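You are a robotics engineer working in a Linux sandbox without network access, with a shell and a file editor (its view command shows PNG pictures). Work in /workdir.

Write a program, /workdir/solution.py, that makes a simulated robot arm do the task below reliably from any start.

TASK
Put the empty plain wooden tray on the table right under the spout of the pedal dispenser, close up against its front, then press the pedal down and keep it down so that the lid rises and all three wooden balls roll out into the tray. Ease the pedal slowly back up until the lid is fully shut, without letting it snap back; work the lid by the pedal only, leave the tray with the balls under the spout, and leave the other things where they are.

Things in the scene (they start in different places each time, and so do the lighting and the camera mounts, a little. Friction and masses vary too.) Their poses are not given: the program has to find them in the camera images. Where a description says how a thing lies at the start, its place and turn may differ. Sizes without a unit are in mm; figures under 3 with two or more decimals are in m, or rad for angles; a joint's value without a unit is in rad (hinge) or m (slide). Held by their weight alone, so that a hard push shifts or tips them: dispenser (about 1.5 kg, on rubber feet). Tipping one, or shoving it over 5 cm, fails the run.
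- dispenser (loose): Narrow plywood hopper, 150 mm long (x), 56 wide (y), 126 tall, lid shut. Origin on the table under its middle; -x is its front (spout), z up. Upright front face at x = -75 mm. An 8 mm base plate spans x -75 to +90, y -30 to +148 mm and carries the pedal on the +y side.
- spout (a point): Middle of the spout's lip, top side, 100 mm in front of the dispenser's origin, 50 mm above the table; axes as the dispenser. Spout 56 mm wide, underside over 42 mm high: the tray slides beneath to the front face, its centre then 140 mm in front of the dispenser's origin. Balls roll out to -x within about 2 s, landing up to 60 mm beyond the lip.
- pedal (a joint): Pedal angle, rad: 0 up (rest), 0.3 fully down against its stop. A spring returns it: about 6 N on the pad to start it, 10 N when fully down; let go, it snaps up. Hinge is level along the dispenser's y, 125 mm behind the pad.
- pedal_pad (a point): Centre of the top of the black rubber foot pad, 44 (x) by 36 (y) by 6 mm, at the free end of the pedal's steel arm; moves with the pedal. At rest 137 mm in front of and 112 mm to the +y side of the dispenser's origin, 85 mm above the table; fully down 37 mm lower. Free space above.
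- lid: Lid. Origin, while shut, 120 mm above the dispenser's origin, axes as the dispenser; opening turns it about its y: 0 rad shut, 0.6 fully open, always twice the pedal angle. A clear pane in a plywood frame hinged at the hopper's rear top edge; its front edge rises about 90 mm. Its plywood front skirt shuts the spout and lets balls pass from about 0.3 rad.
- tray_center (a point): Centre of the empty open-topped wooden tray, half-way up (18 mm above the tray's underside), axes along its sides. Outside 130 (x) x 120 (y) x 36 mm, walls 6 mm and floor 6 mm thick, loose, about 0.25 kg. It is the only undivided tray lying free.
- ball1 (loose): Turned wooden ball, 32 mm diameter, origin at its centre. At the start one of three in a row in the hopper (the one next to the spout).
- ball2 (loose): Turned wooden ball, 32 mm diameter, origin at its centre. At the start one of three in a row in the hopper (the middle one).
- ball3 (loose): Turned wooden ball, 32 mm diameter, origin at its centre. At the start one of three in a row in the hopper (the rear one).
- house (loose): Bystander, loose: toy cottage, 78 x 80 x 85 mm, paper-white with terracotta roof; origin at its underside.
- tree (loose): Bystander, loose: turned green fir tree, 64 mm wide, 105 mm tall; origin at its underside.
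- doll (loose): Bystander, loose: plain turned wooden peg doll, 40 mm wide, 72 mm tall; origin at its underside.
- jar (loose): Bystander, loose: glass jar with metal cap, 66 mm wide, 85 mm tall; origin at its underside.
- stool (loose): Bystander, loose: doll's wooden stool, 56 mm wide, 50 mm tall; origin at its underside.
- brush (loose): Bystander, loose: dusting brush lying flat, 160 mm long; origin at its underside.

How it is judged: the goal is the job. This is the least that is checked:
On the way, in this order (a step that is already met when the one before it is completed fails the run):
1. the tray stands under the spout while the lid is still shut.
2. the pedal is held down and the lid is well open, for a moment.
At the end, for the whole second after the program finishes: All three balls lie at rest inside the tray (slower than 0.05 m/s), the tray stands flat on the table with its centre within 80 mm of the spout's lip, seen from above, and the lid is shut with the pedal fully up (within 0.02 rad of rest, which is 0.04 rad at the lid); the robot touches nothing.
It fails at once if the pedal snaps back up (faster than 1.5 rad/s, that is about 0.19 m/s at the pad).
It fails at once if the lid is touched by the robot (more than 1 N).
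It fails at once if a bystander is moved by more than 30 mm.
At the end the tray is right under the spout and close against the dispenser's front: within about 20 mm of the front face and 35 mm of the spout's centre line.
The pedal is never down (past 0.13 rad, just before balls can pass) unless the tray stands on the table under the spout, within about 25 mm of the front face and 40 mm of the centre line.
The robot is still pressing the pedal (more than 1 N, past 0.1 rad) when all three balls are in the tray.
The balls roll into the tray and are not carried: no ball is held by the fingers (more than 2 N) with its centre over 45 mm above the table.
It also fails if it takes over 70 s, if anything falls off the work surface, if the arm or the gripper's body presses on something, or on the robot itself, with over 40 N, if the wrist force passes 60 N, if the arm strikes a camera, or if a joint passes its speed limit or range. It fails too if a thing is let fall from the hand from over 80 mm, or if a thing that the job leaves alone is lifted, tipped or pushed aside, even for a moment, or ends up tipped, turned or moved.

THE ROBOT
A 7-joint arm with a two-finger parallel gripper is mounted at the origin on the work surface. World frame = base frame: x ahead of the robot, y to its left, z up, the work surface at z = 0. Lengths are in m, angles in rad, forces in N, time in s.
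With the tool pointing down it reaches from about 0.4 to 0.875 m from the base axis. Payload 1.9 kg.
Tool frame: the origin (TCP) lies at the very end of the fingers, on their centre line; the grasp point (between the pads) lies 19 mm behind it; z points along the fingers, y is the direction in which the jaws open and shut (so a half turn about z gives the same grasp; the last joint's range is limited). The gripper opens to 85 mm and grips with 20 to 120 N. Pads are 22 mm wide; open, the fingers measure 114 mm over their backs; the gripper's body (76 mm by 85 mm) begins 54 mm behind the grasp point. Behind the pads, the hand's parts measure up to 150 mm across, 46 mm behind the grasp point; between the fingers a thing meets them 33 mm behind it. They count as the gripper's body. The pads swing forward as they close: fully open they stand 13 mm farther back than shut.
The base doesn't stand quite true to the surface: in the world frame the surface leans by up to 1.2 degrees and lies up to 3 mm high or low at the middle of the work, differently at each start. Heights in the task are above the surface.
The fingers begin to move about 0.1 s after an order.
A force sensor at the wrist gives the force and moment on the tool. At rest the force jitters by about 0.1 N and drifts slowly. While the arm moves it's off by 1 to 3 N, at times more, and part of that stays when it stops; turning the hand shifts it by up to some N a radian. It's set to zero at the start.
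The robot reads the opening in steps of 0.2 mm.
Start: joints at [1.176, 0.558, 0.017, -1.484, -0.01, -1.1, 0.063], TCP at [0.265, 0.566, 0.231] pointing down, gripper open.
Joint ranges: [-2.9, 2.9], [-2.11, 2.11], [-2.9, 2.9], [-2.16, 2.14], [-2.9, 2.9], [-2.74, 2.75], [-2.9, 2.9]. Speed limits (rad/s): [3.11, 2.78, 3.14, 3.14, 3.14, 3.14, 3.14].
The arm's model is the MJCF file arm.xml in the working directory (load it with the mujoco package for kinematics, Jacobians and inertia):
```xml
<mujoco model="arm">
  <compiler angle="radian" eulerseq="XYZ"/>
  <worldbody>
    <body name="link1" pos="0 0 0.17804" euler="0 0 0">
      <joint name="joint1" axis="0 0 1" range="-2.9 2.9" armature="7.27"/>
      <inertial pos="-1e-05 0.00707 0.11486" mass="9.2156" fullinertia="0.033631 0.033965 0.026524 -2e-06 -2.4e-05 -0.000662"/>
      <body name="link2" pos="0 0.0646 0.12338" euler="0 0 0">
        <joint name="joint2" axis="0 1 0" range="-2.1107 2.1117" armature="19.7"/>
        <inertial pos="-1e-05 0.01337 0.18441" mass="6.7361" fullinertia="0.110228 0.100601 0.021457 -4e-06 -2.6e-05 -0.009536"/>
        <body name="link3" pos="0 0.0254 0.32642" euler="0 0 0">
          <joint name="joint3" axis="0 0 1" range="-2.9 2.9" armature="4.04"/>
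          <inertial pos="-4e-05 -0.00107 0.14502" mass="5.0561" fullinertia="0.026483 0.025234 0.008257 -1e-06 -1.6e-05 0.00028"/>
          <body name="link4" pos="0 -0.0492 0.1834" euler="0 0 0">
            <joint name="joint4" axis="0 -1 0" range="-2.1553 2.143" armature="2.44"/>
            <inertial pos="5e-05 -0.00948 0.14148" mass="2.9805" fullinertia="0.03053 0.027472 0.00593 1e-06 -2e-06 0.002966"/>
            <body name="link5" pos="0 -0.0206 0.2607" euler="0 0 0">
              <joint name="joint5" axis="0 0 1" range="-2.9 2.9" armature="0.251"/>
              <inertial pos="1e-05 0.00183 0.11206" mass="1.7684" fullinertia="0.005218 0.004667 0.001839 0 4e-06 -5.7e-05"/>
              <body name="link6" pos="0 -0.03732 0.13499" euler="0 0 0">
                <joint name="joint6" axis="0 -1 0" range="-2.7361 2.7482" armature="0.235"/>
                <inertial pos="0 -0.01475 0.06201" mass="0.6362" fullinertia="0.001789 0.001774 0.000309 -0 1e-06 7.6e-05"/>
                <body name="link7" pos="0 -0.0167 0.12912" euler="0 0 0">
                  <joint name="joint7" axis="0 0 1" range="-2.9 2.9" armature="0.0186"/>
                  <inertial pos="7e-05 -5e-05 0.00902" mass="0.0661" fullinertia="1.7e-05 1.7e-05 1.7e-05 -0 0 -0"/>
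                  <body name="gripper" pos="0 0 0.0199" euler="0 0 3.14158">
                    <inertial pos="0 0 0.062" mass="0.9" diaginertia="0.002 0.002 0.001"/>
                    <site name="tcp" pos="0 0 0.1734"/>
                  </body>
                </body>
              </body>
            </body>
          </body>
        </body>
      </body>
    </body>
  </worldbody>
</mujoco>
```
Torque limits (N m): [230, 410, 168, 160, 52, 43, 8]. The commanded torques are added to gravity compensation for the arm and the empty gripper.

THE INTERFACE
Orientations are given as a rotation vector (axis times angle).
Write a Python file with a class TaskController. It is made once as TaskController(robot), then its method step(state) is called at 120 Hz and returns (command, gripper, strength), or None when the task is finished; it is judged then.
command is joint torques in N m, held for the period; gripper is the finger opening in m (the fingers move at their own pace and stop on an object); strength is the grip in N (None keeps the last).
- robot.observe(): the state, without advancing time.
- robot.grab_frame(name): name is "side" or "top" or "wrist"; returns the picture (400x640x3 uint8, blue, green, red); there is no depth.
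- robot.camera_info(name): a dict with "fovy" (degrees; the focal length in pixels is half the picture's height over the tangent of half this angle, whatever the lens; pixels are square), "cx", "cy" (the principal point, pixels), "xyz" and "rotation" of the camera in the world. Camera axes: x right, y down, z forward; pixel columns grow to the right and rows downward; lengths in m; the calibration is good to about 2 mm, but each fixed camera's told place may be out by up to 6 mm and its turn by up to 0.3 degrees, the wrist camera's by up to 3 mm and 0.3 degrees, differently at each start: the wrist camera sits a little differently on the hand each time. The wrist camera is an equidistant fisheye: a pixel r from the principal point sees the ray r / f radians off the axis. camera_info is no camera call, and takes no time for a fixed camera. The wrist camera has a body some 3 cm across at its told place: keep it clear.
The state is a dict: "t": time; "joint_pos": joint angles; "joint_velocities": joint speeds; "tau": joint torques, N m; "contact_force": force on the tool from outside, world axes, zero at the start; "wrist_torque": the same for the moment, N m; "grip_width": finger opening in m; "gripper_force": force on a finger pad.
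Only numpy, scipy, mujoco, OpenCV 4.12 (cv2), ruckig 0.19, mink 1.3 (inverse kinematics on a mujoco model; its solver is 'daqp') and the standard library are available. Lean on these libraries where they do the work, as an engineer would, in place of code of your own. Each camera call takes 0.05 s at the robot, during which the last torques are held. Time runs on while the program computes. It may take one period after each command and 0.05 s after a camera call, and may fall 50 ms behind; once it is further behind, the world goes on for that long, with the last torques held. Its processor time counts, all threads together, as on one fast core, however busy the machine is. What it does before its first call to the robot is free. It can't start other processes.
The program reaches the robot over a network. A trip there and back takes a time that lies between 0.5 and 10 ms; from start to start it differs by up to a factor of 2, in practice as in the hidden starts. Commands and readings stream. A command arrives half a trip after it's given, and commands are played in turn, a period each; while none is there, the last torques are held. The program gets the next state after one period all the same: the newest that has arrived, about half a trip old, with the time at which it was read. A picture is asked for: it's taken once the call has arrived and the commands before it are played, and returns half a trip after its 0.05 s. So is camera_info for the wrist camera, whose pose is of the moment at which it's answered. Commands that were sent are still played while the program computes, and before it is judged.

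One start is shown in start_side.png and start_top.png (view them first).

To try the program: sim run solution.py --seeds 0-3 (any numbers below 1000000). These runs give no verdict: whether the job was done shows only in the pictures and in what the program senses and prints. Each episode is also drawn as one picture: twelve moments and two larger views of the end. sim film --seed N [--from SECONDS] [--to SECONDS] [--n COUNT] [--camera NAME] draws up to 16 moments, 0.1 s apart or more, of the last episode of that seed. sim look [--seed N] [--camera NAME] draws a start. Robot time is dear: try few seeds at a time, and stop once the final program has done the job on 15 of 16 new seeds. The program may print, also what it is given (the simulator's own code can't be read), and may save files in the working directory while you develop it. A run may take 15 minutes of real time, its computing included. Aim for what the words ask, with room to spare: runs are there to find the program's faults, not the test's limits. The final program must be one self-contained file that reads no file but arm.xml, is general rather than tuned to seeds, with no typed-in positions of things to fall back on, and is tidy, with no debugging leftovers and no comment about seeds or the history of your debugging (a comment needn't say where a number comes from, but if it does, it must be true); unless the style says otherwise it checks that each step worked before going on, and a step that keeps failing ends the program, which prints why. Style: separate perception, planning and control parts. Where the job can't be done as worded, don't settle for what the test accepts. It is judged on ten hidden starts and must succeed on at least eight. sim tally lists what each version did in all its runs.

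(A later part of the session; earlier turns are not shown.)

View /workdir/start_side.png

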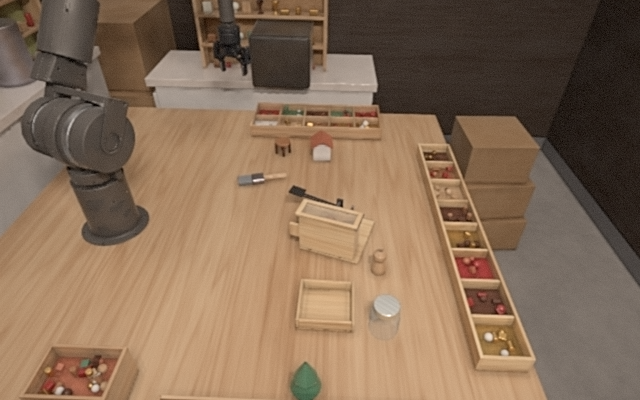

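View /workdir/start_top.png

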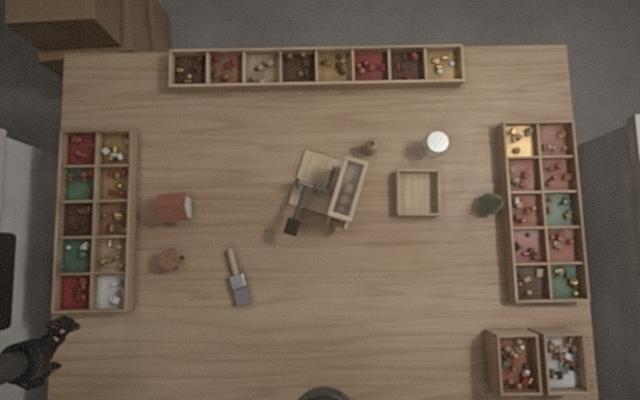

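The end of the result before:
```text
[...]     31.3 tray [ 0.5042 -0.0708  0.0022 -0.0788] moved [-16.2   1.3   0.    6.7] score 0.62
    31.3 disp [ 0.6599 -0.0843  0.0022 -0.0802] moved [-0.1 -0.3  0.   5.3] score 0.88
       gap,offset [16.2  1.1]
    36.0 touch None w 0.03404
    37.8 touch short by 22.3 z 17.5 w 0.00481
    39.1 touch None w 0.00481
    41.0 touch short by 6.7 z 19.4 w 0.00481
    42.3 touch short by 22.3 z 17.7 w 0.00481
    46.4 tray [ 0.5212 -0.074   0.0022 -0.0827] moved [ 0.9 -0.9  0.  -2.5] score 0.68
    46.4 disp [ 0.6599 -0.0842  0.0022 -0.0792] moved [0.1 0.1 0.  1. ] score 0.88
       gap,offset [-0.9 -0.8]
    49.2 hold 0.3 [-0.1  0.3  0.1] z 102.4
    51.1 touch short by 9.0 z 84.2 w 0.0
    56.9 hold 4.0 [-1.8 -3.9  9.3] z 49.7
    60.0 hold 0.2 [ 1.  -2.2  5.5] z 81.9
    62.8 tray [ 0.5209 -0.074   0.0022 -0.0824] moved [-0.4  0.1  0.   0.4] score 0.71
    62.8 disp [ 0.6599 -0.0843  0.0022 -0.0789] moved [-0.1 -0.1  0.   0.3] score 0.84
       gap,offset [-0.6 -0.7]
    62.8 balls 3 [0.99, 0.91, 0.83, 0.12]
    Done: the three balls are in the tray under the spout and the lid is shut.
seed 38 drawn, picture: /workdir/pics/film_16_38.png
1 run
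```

```bash
cd /workdir; sim run solution.py --seeds 1000-1003; sim run solution.py --seeds 1004-1007
```

```text
seed 1000: ran (55.06 s, 2.15 s of it while the program computed)
  peaks (forces smoothed over 0.04 s; joint_speed as a share of its limit): {'wrist_N': 11.15, 'joint_speed': 0.5}
  printed:
    Done: the three balls are in the tray under the spout and the lid is shut.
seed 1001: ran (48.85 s, 2.26 s of it while the program computed)
  peaks (forces smoothed over 0.04 s; joint_speed as a share of its limit): {'wrist_N': 11.89, 'joint_speed': 0.5}
  printed:
    Done: the three balls are in the tray under the spout and the lid is shut.
seed 1002: ran (49.3 s, 2.15 s of it while the program computed)
  peaks (forces smoothed over 0.04 s; joint_speed as a share of its limit): {'wrist_N': 12.53, 'joint_speed': 0.5}
  printed:
    Done: the three balls are in the tray under the spout and the lid is shut.
seed 1003: ran (48.76 s, 2.27 s of it while the program computed)
  peaks (forces smoothed over 0.04 s; joint_speed as a share of its limit): {'wrist_N': 9.77, 'joint_speed': 0.5}
  printed:
    Done: the three balls are in the tray under the spout and the lid is shut.
seed 1000 drawn, picture: /workdir/pics/film_20_1000.png
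seed 1001 drawn, picture: /workdir/pics/film_20_1001.png
seed 1002 drawn, picture: /workdir/pics/film_20_1002.png
seed 1003 drawn, picture: /workdir/pics/film_20_1003.png
4 run
seed 1004: ran (50.14 s, 2.22 s of it while the program computed)
  peaks (forces smoothed over 0.04 s; joint_speed as a share of its limit): {'wrist_N': 10.31, 'joint_speed': 0.5}
  printed:
    Done: the three balls are in the tray under the spout and the lid is shut.
seed 1005: ran (51.11 s, 2.43 s of it while the program computed)
  peaks (forces smoothed over 0.04 s; joint_speed as a share of its limit): {'wrist_N': 9.79, 'joint_speed': 0.5}
  printed:
    Done: the three balls are in the tray under the spout and the lid is shut.
seed 1006: ran (54.19 s, 2.38 s of it while the program computed)
  peaks (forces smoothed over 0.04 s; joint_speed as a share of its limit): {'wrist_N': 17.54, 'joint_speed': 0.5}
  printed:
    Done: the three balls are in the tray under the spout and the lid is shut.
seed 1007: ran (51.95 s, 2.45 s of it while the program computed)
  peaks (forces smoothed over 0.04 s; joint_speed as a share of its limit): {'wrist_N': 17.35, 'joint_speed': 0.5}
  printed:
    Done: the three balls are in the tray under the spout and the lid is shut.
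seed 1004 drawn, picture: /workdir/pics/film_24_1004.png
seed 1005 drawn, picture: /workdir/pics/film_24_1005.png
seed 1006 drawn, picture: /workdir/pics/film_24_1006.png
seed 1007 drawn, picture: /workdir/pics/film_24_1007.png
4 run
```

```bash
cd /workdir; sim run solution.py --seeds 1008-1011 | grep -v drawn; sim run solution.py --seeds 1012-1015 | grep -v drawn
cat > ends.py <<'E'
import cv2,numpy as np,glob,subprocess
A=[];B=[]
for s in range(1000,1016):
    f=cv2.imread(glob.glob(f'pics/film_*_{s}.png')[0]);w=f[675:,:600];top=f[675:,600:]
    a=cv2.resize(w[40:260,100:420],None,fx=1.5,fy=1.5);cv2.putText(a,str(s),(5,20),0,.7,(255,255,255),2);A.append(a)
    d=cv2.absdiff(cv2.GaussianBlur(f[:225,:300],(0,0),.7),cv2.GaussianBlur(f[450:675,900:],(0,0),.7))
    b=cv2.resize(cv2.convertScaleAbs(d[50:,60:280],alpha=5),None,fx=2.18,fy=2.18);cv2.putText(b,str(s),(5,20),0,.7,(0,255,255),2);B.append(b)
for n,X in (('e0',A),('e1',B)): cv2.imwrite(f'pics/{n}.png',np.vstack([np.hstack(X[i:i+4]) for i in range(0,16,4)]))
E
python ends.py
```

View /workdir/pics/e0.png

View /workdir/pics/e1.png

```text
seed 1008: ran (52.62 s, 2.34 s of it while the program computed)
  peaks (forces smoothed over 0.04 s; joint_speed as a share of its limit): {'wrist_N': 9.39, 'joint_speed': 0.5}
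  printed:
    Done: the three balls are in the tray under the spout and the lid is shut.
seed 1009: ran (49.28 s, 2.15 s of it while the program computed)
  peaks (forces smoothed over 0.04 s; joint_speed as a share of its limit): {'wrist_N': 10.02, 'joint_speed': 0.5}
  printed:
    Done: the three balls are in the tray under the spout and the lid is shut.
seed 1010: ran (50.48 s, 2.38 s of it while the program computed)
  peaks (forces smoothed over 0.04 s; joint_speed as a share of its limit): {'wrist_N': 9.8, 'joint_speed': 0.5}
  printed:
    Done: the three balls are in the tray under the spout and the lid is shut.
seed 1011: ran (52.14 s, 2.41 s of it while the program computed)
  peaks (forces smoothed over 0.04 s; joint_speed as a share of its limit): {'wrist_N': 12.69, 'joint_speed': 0.5}
  printed:
    Done: the three balls are in the tray under the spout and the lid is shut.
4 run
seed 1012: ran (49.63 s, 2.66 s of it while the program computed)
  peaks (forces smoothed over 0.04 s; joint_speed as a share of its limit): {'wrist_N': 11.18, 'joint_speed': 0.5}
  printed:
    Done: the three balls are in the tray under the spout and the lid is shut.
seed 1013: ran (49.24 s, 2.52 s of it while the program computed)
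  peaks (forces smoothed over 0.04 s; joint_speed as a share of its limit): {'wrist_N': 10.09, 'joint_speed': 0.5}
  printed:
    Done: the three balls are in the tray under the spout and the lid is shut.
seed 1014: ran (50.48 s, 2.69 s of it while the program computed)
  peaks (forces smoothed over 0.04 s; joint_speed as a share of its limit): {'wrist_N': 12.57, 'joint_speed': 0.5}
  printed:
    Done: the three balls are in the tray under the spout and the lid is shut.
seed 1015: ran (50.96 s, 2.12 s of it while the program computed)
  peaks (forces smoothed over 0.04 s; joint_speed as a share of its limit): {'wrist_N': 10.25, 'joint_speed': 0.5}
  printed:
    Done: the three balls are in the tray under the spout and the lid is shut.
4 run
```

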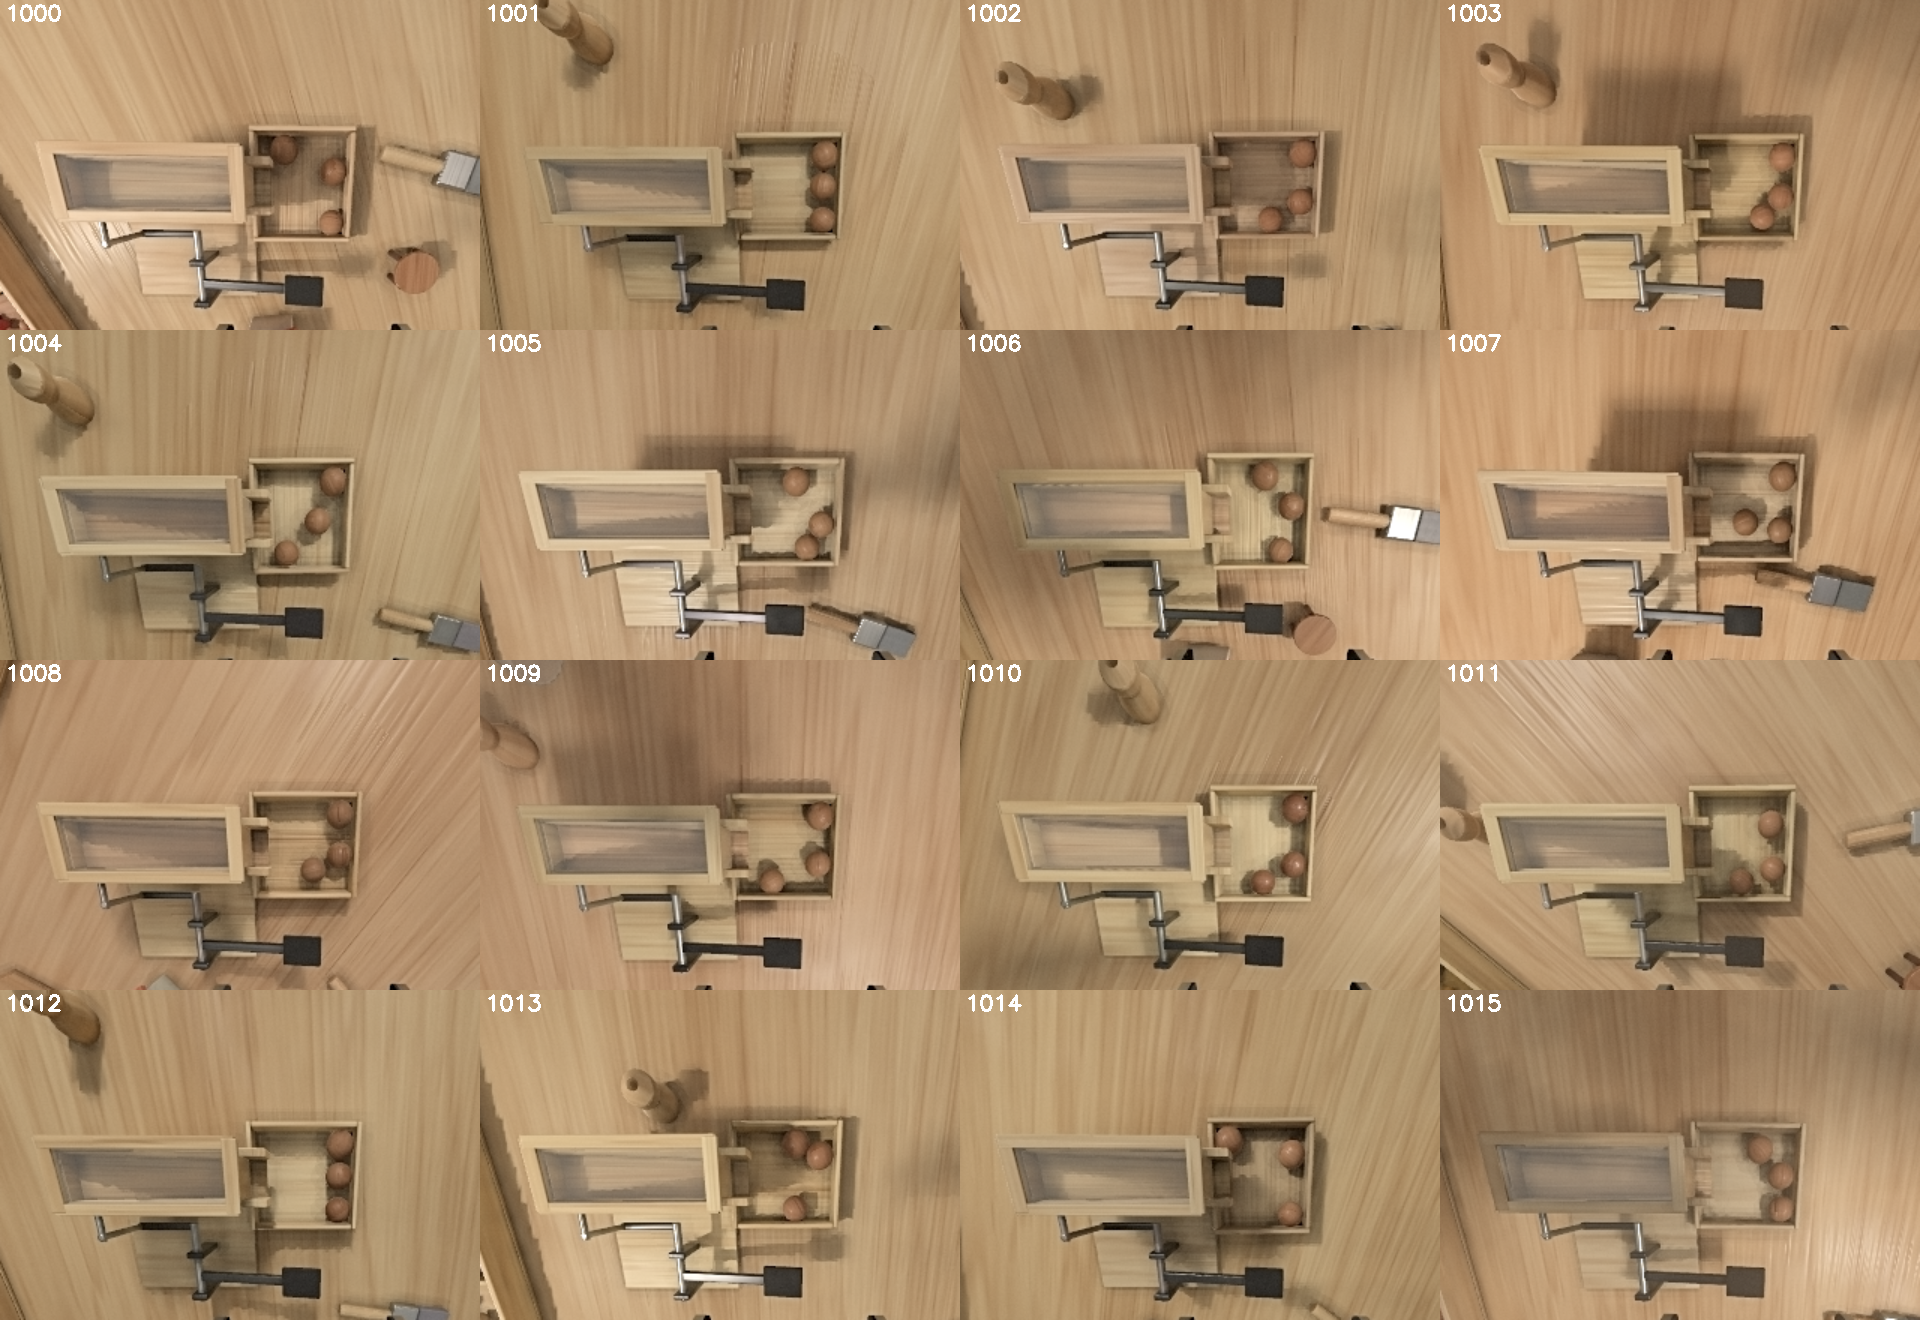

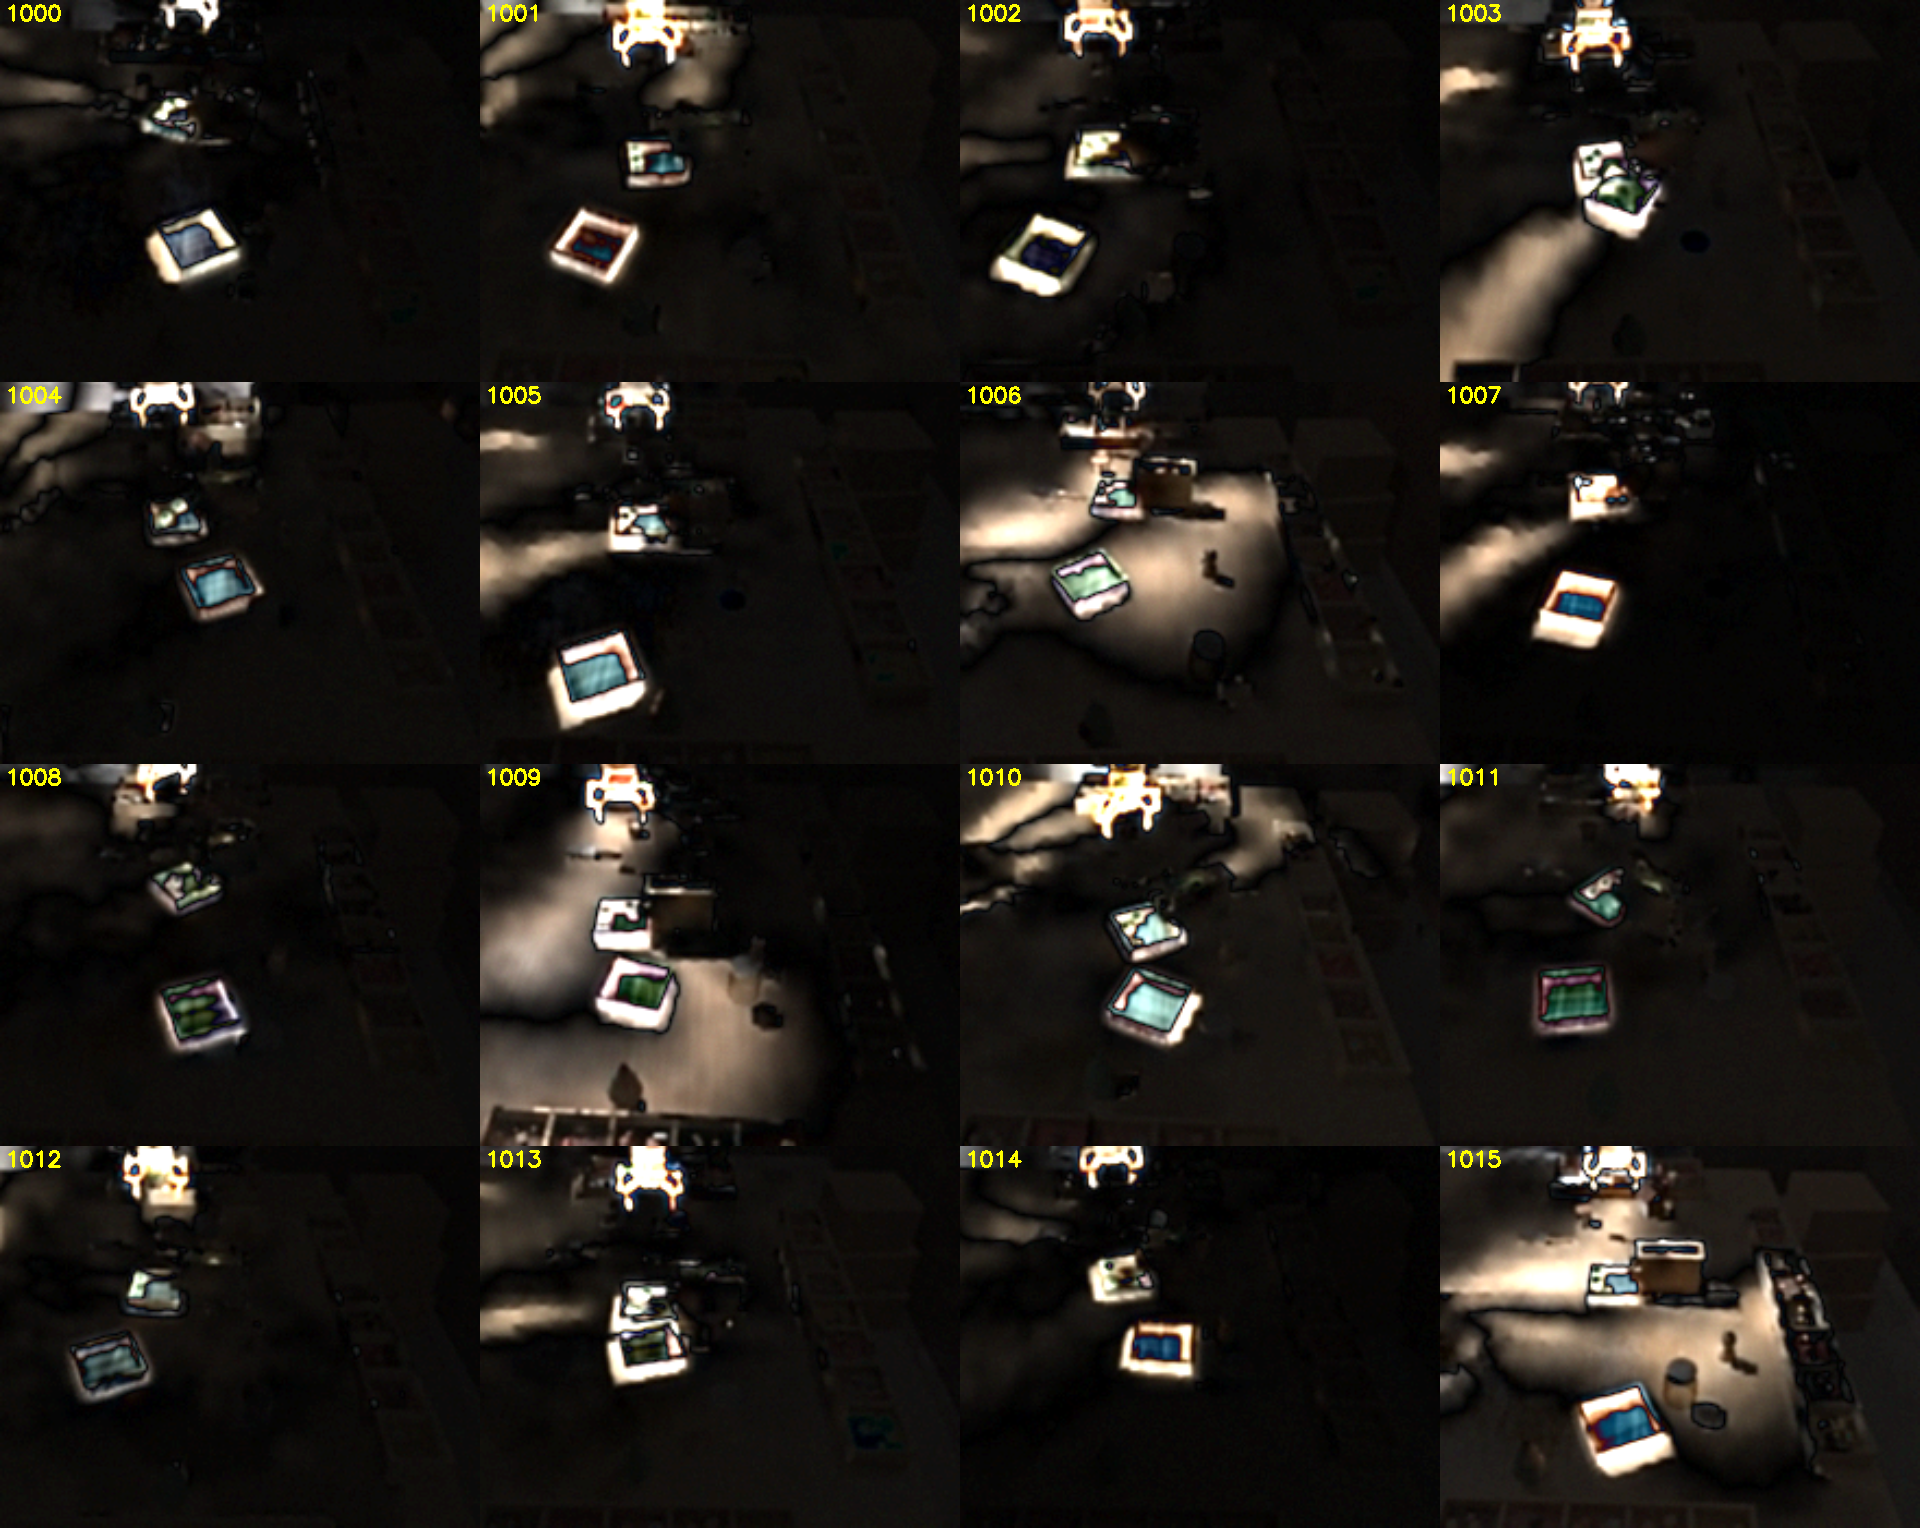

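```bash
cd /workdir; mkdir -p dev; mv an*.py t1.py t2.py t3.py cap.py dev.py tail.py show.py plot.py mock.py ends.py o48.txt o96.txt data dev/; rm -rf __pycache__; sim tally | tail -30; grep -n -i "seed\|debug\|print(" solution.py; ls
```

```text
version 1, cap.py: 2 runs, on seeds 0-1; peak wrist force 1 N, highest fall 0 mm, largest shift of a thing to be left alone 0 mm
version 2, dev.py: 1 runs, on seeds 0; peak wrist force 31 N, highest fall 0 mm, largest shift of a thing to be left alone 0 mm
version 3, dev.py: 1 runs, on seeds 0; peak wrist force 12 N, highest fall 27 mm, largest shift of a thing to be left alone 0 mm
version 4, dev.py: 4 runs, on seeds 17,19,26,46; peak wrist force 54 N, highest fall 28 mm, largest shift of a thing to be left alone 2 mm
version 5, dev.py: 4 runs, on seeds 20,32,46,61; peak wrist force 11 N, highest fall 31 mm, largest shift of a thing to be left alone 0 mm
version 6, dev.py: 3 runs, on seeds 11,61,63; peak wrist force 17 N, highest fall 31 mm, largest shift of a thing to be left alone 0 mm
version 7, dev.py: 1 runs, on seeds 38; peak wrist force 13 N, highest fall 24 mm, largest shift of a thing to be left alone 0 mm
version 8, solution.py as it stands: 16 runs, on seeds 1000-1015; peak wrist force 18 N, highest fall 32 mm, largest shift of a thing to be left alone 0 mm
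756:            print("Done: the three balls are in the tray under the spout and the lid is shut.")
758:            print(f"Stopped: {failure}.")
arm.xml
dev
pics
solution.py
start_side.png
start_top.png
```

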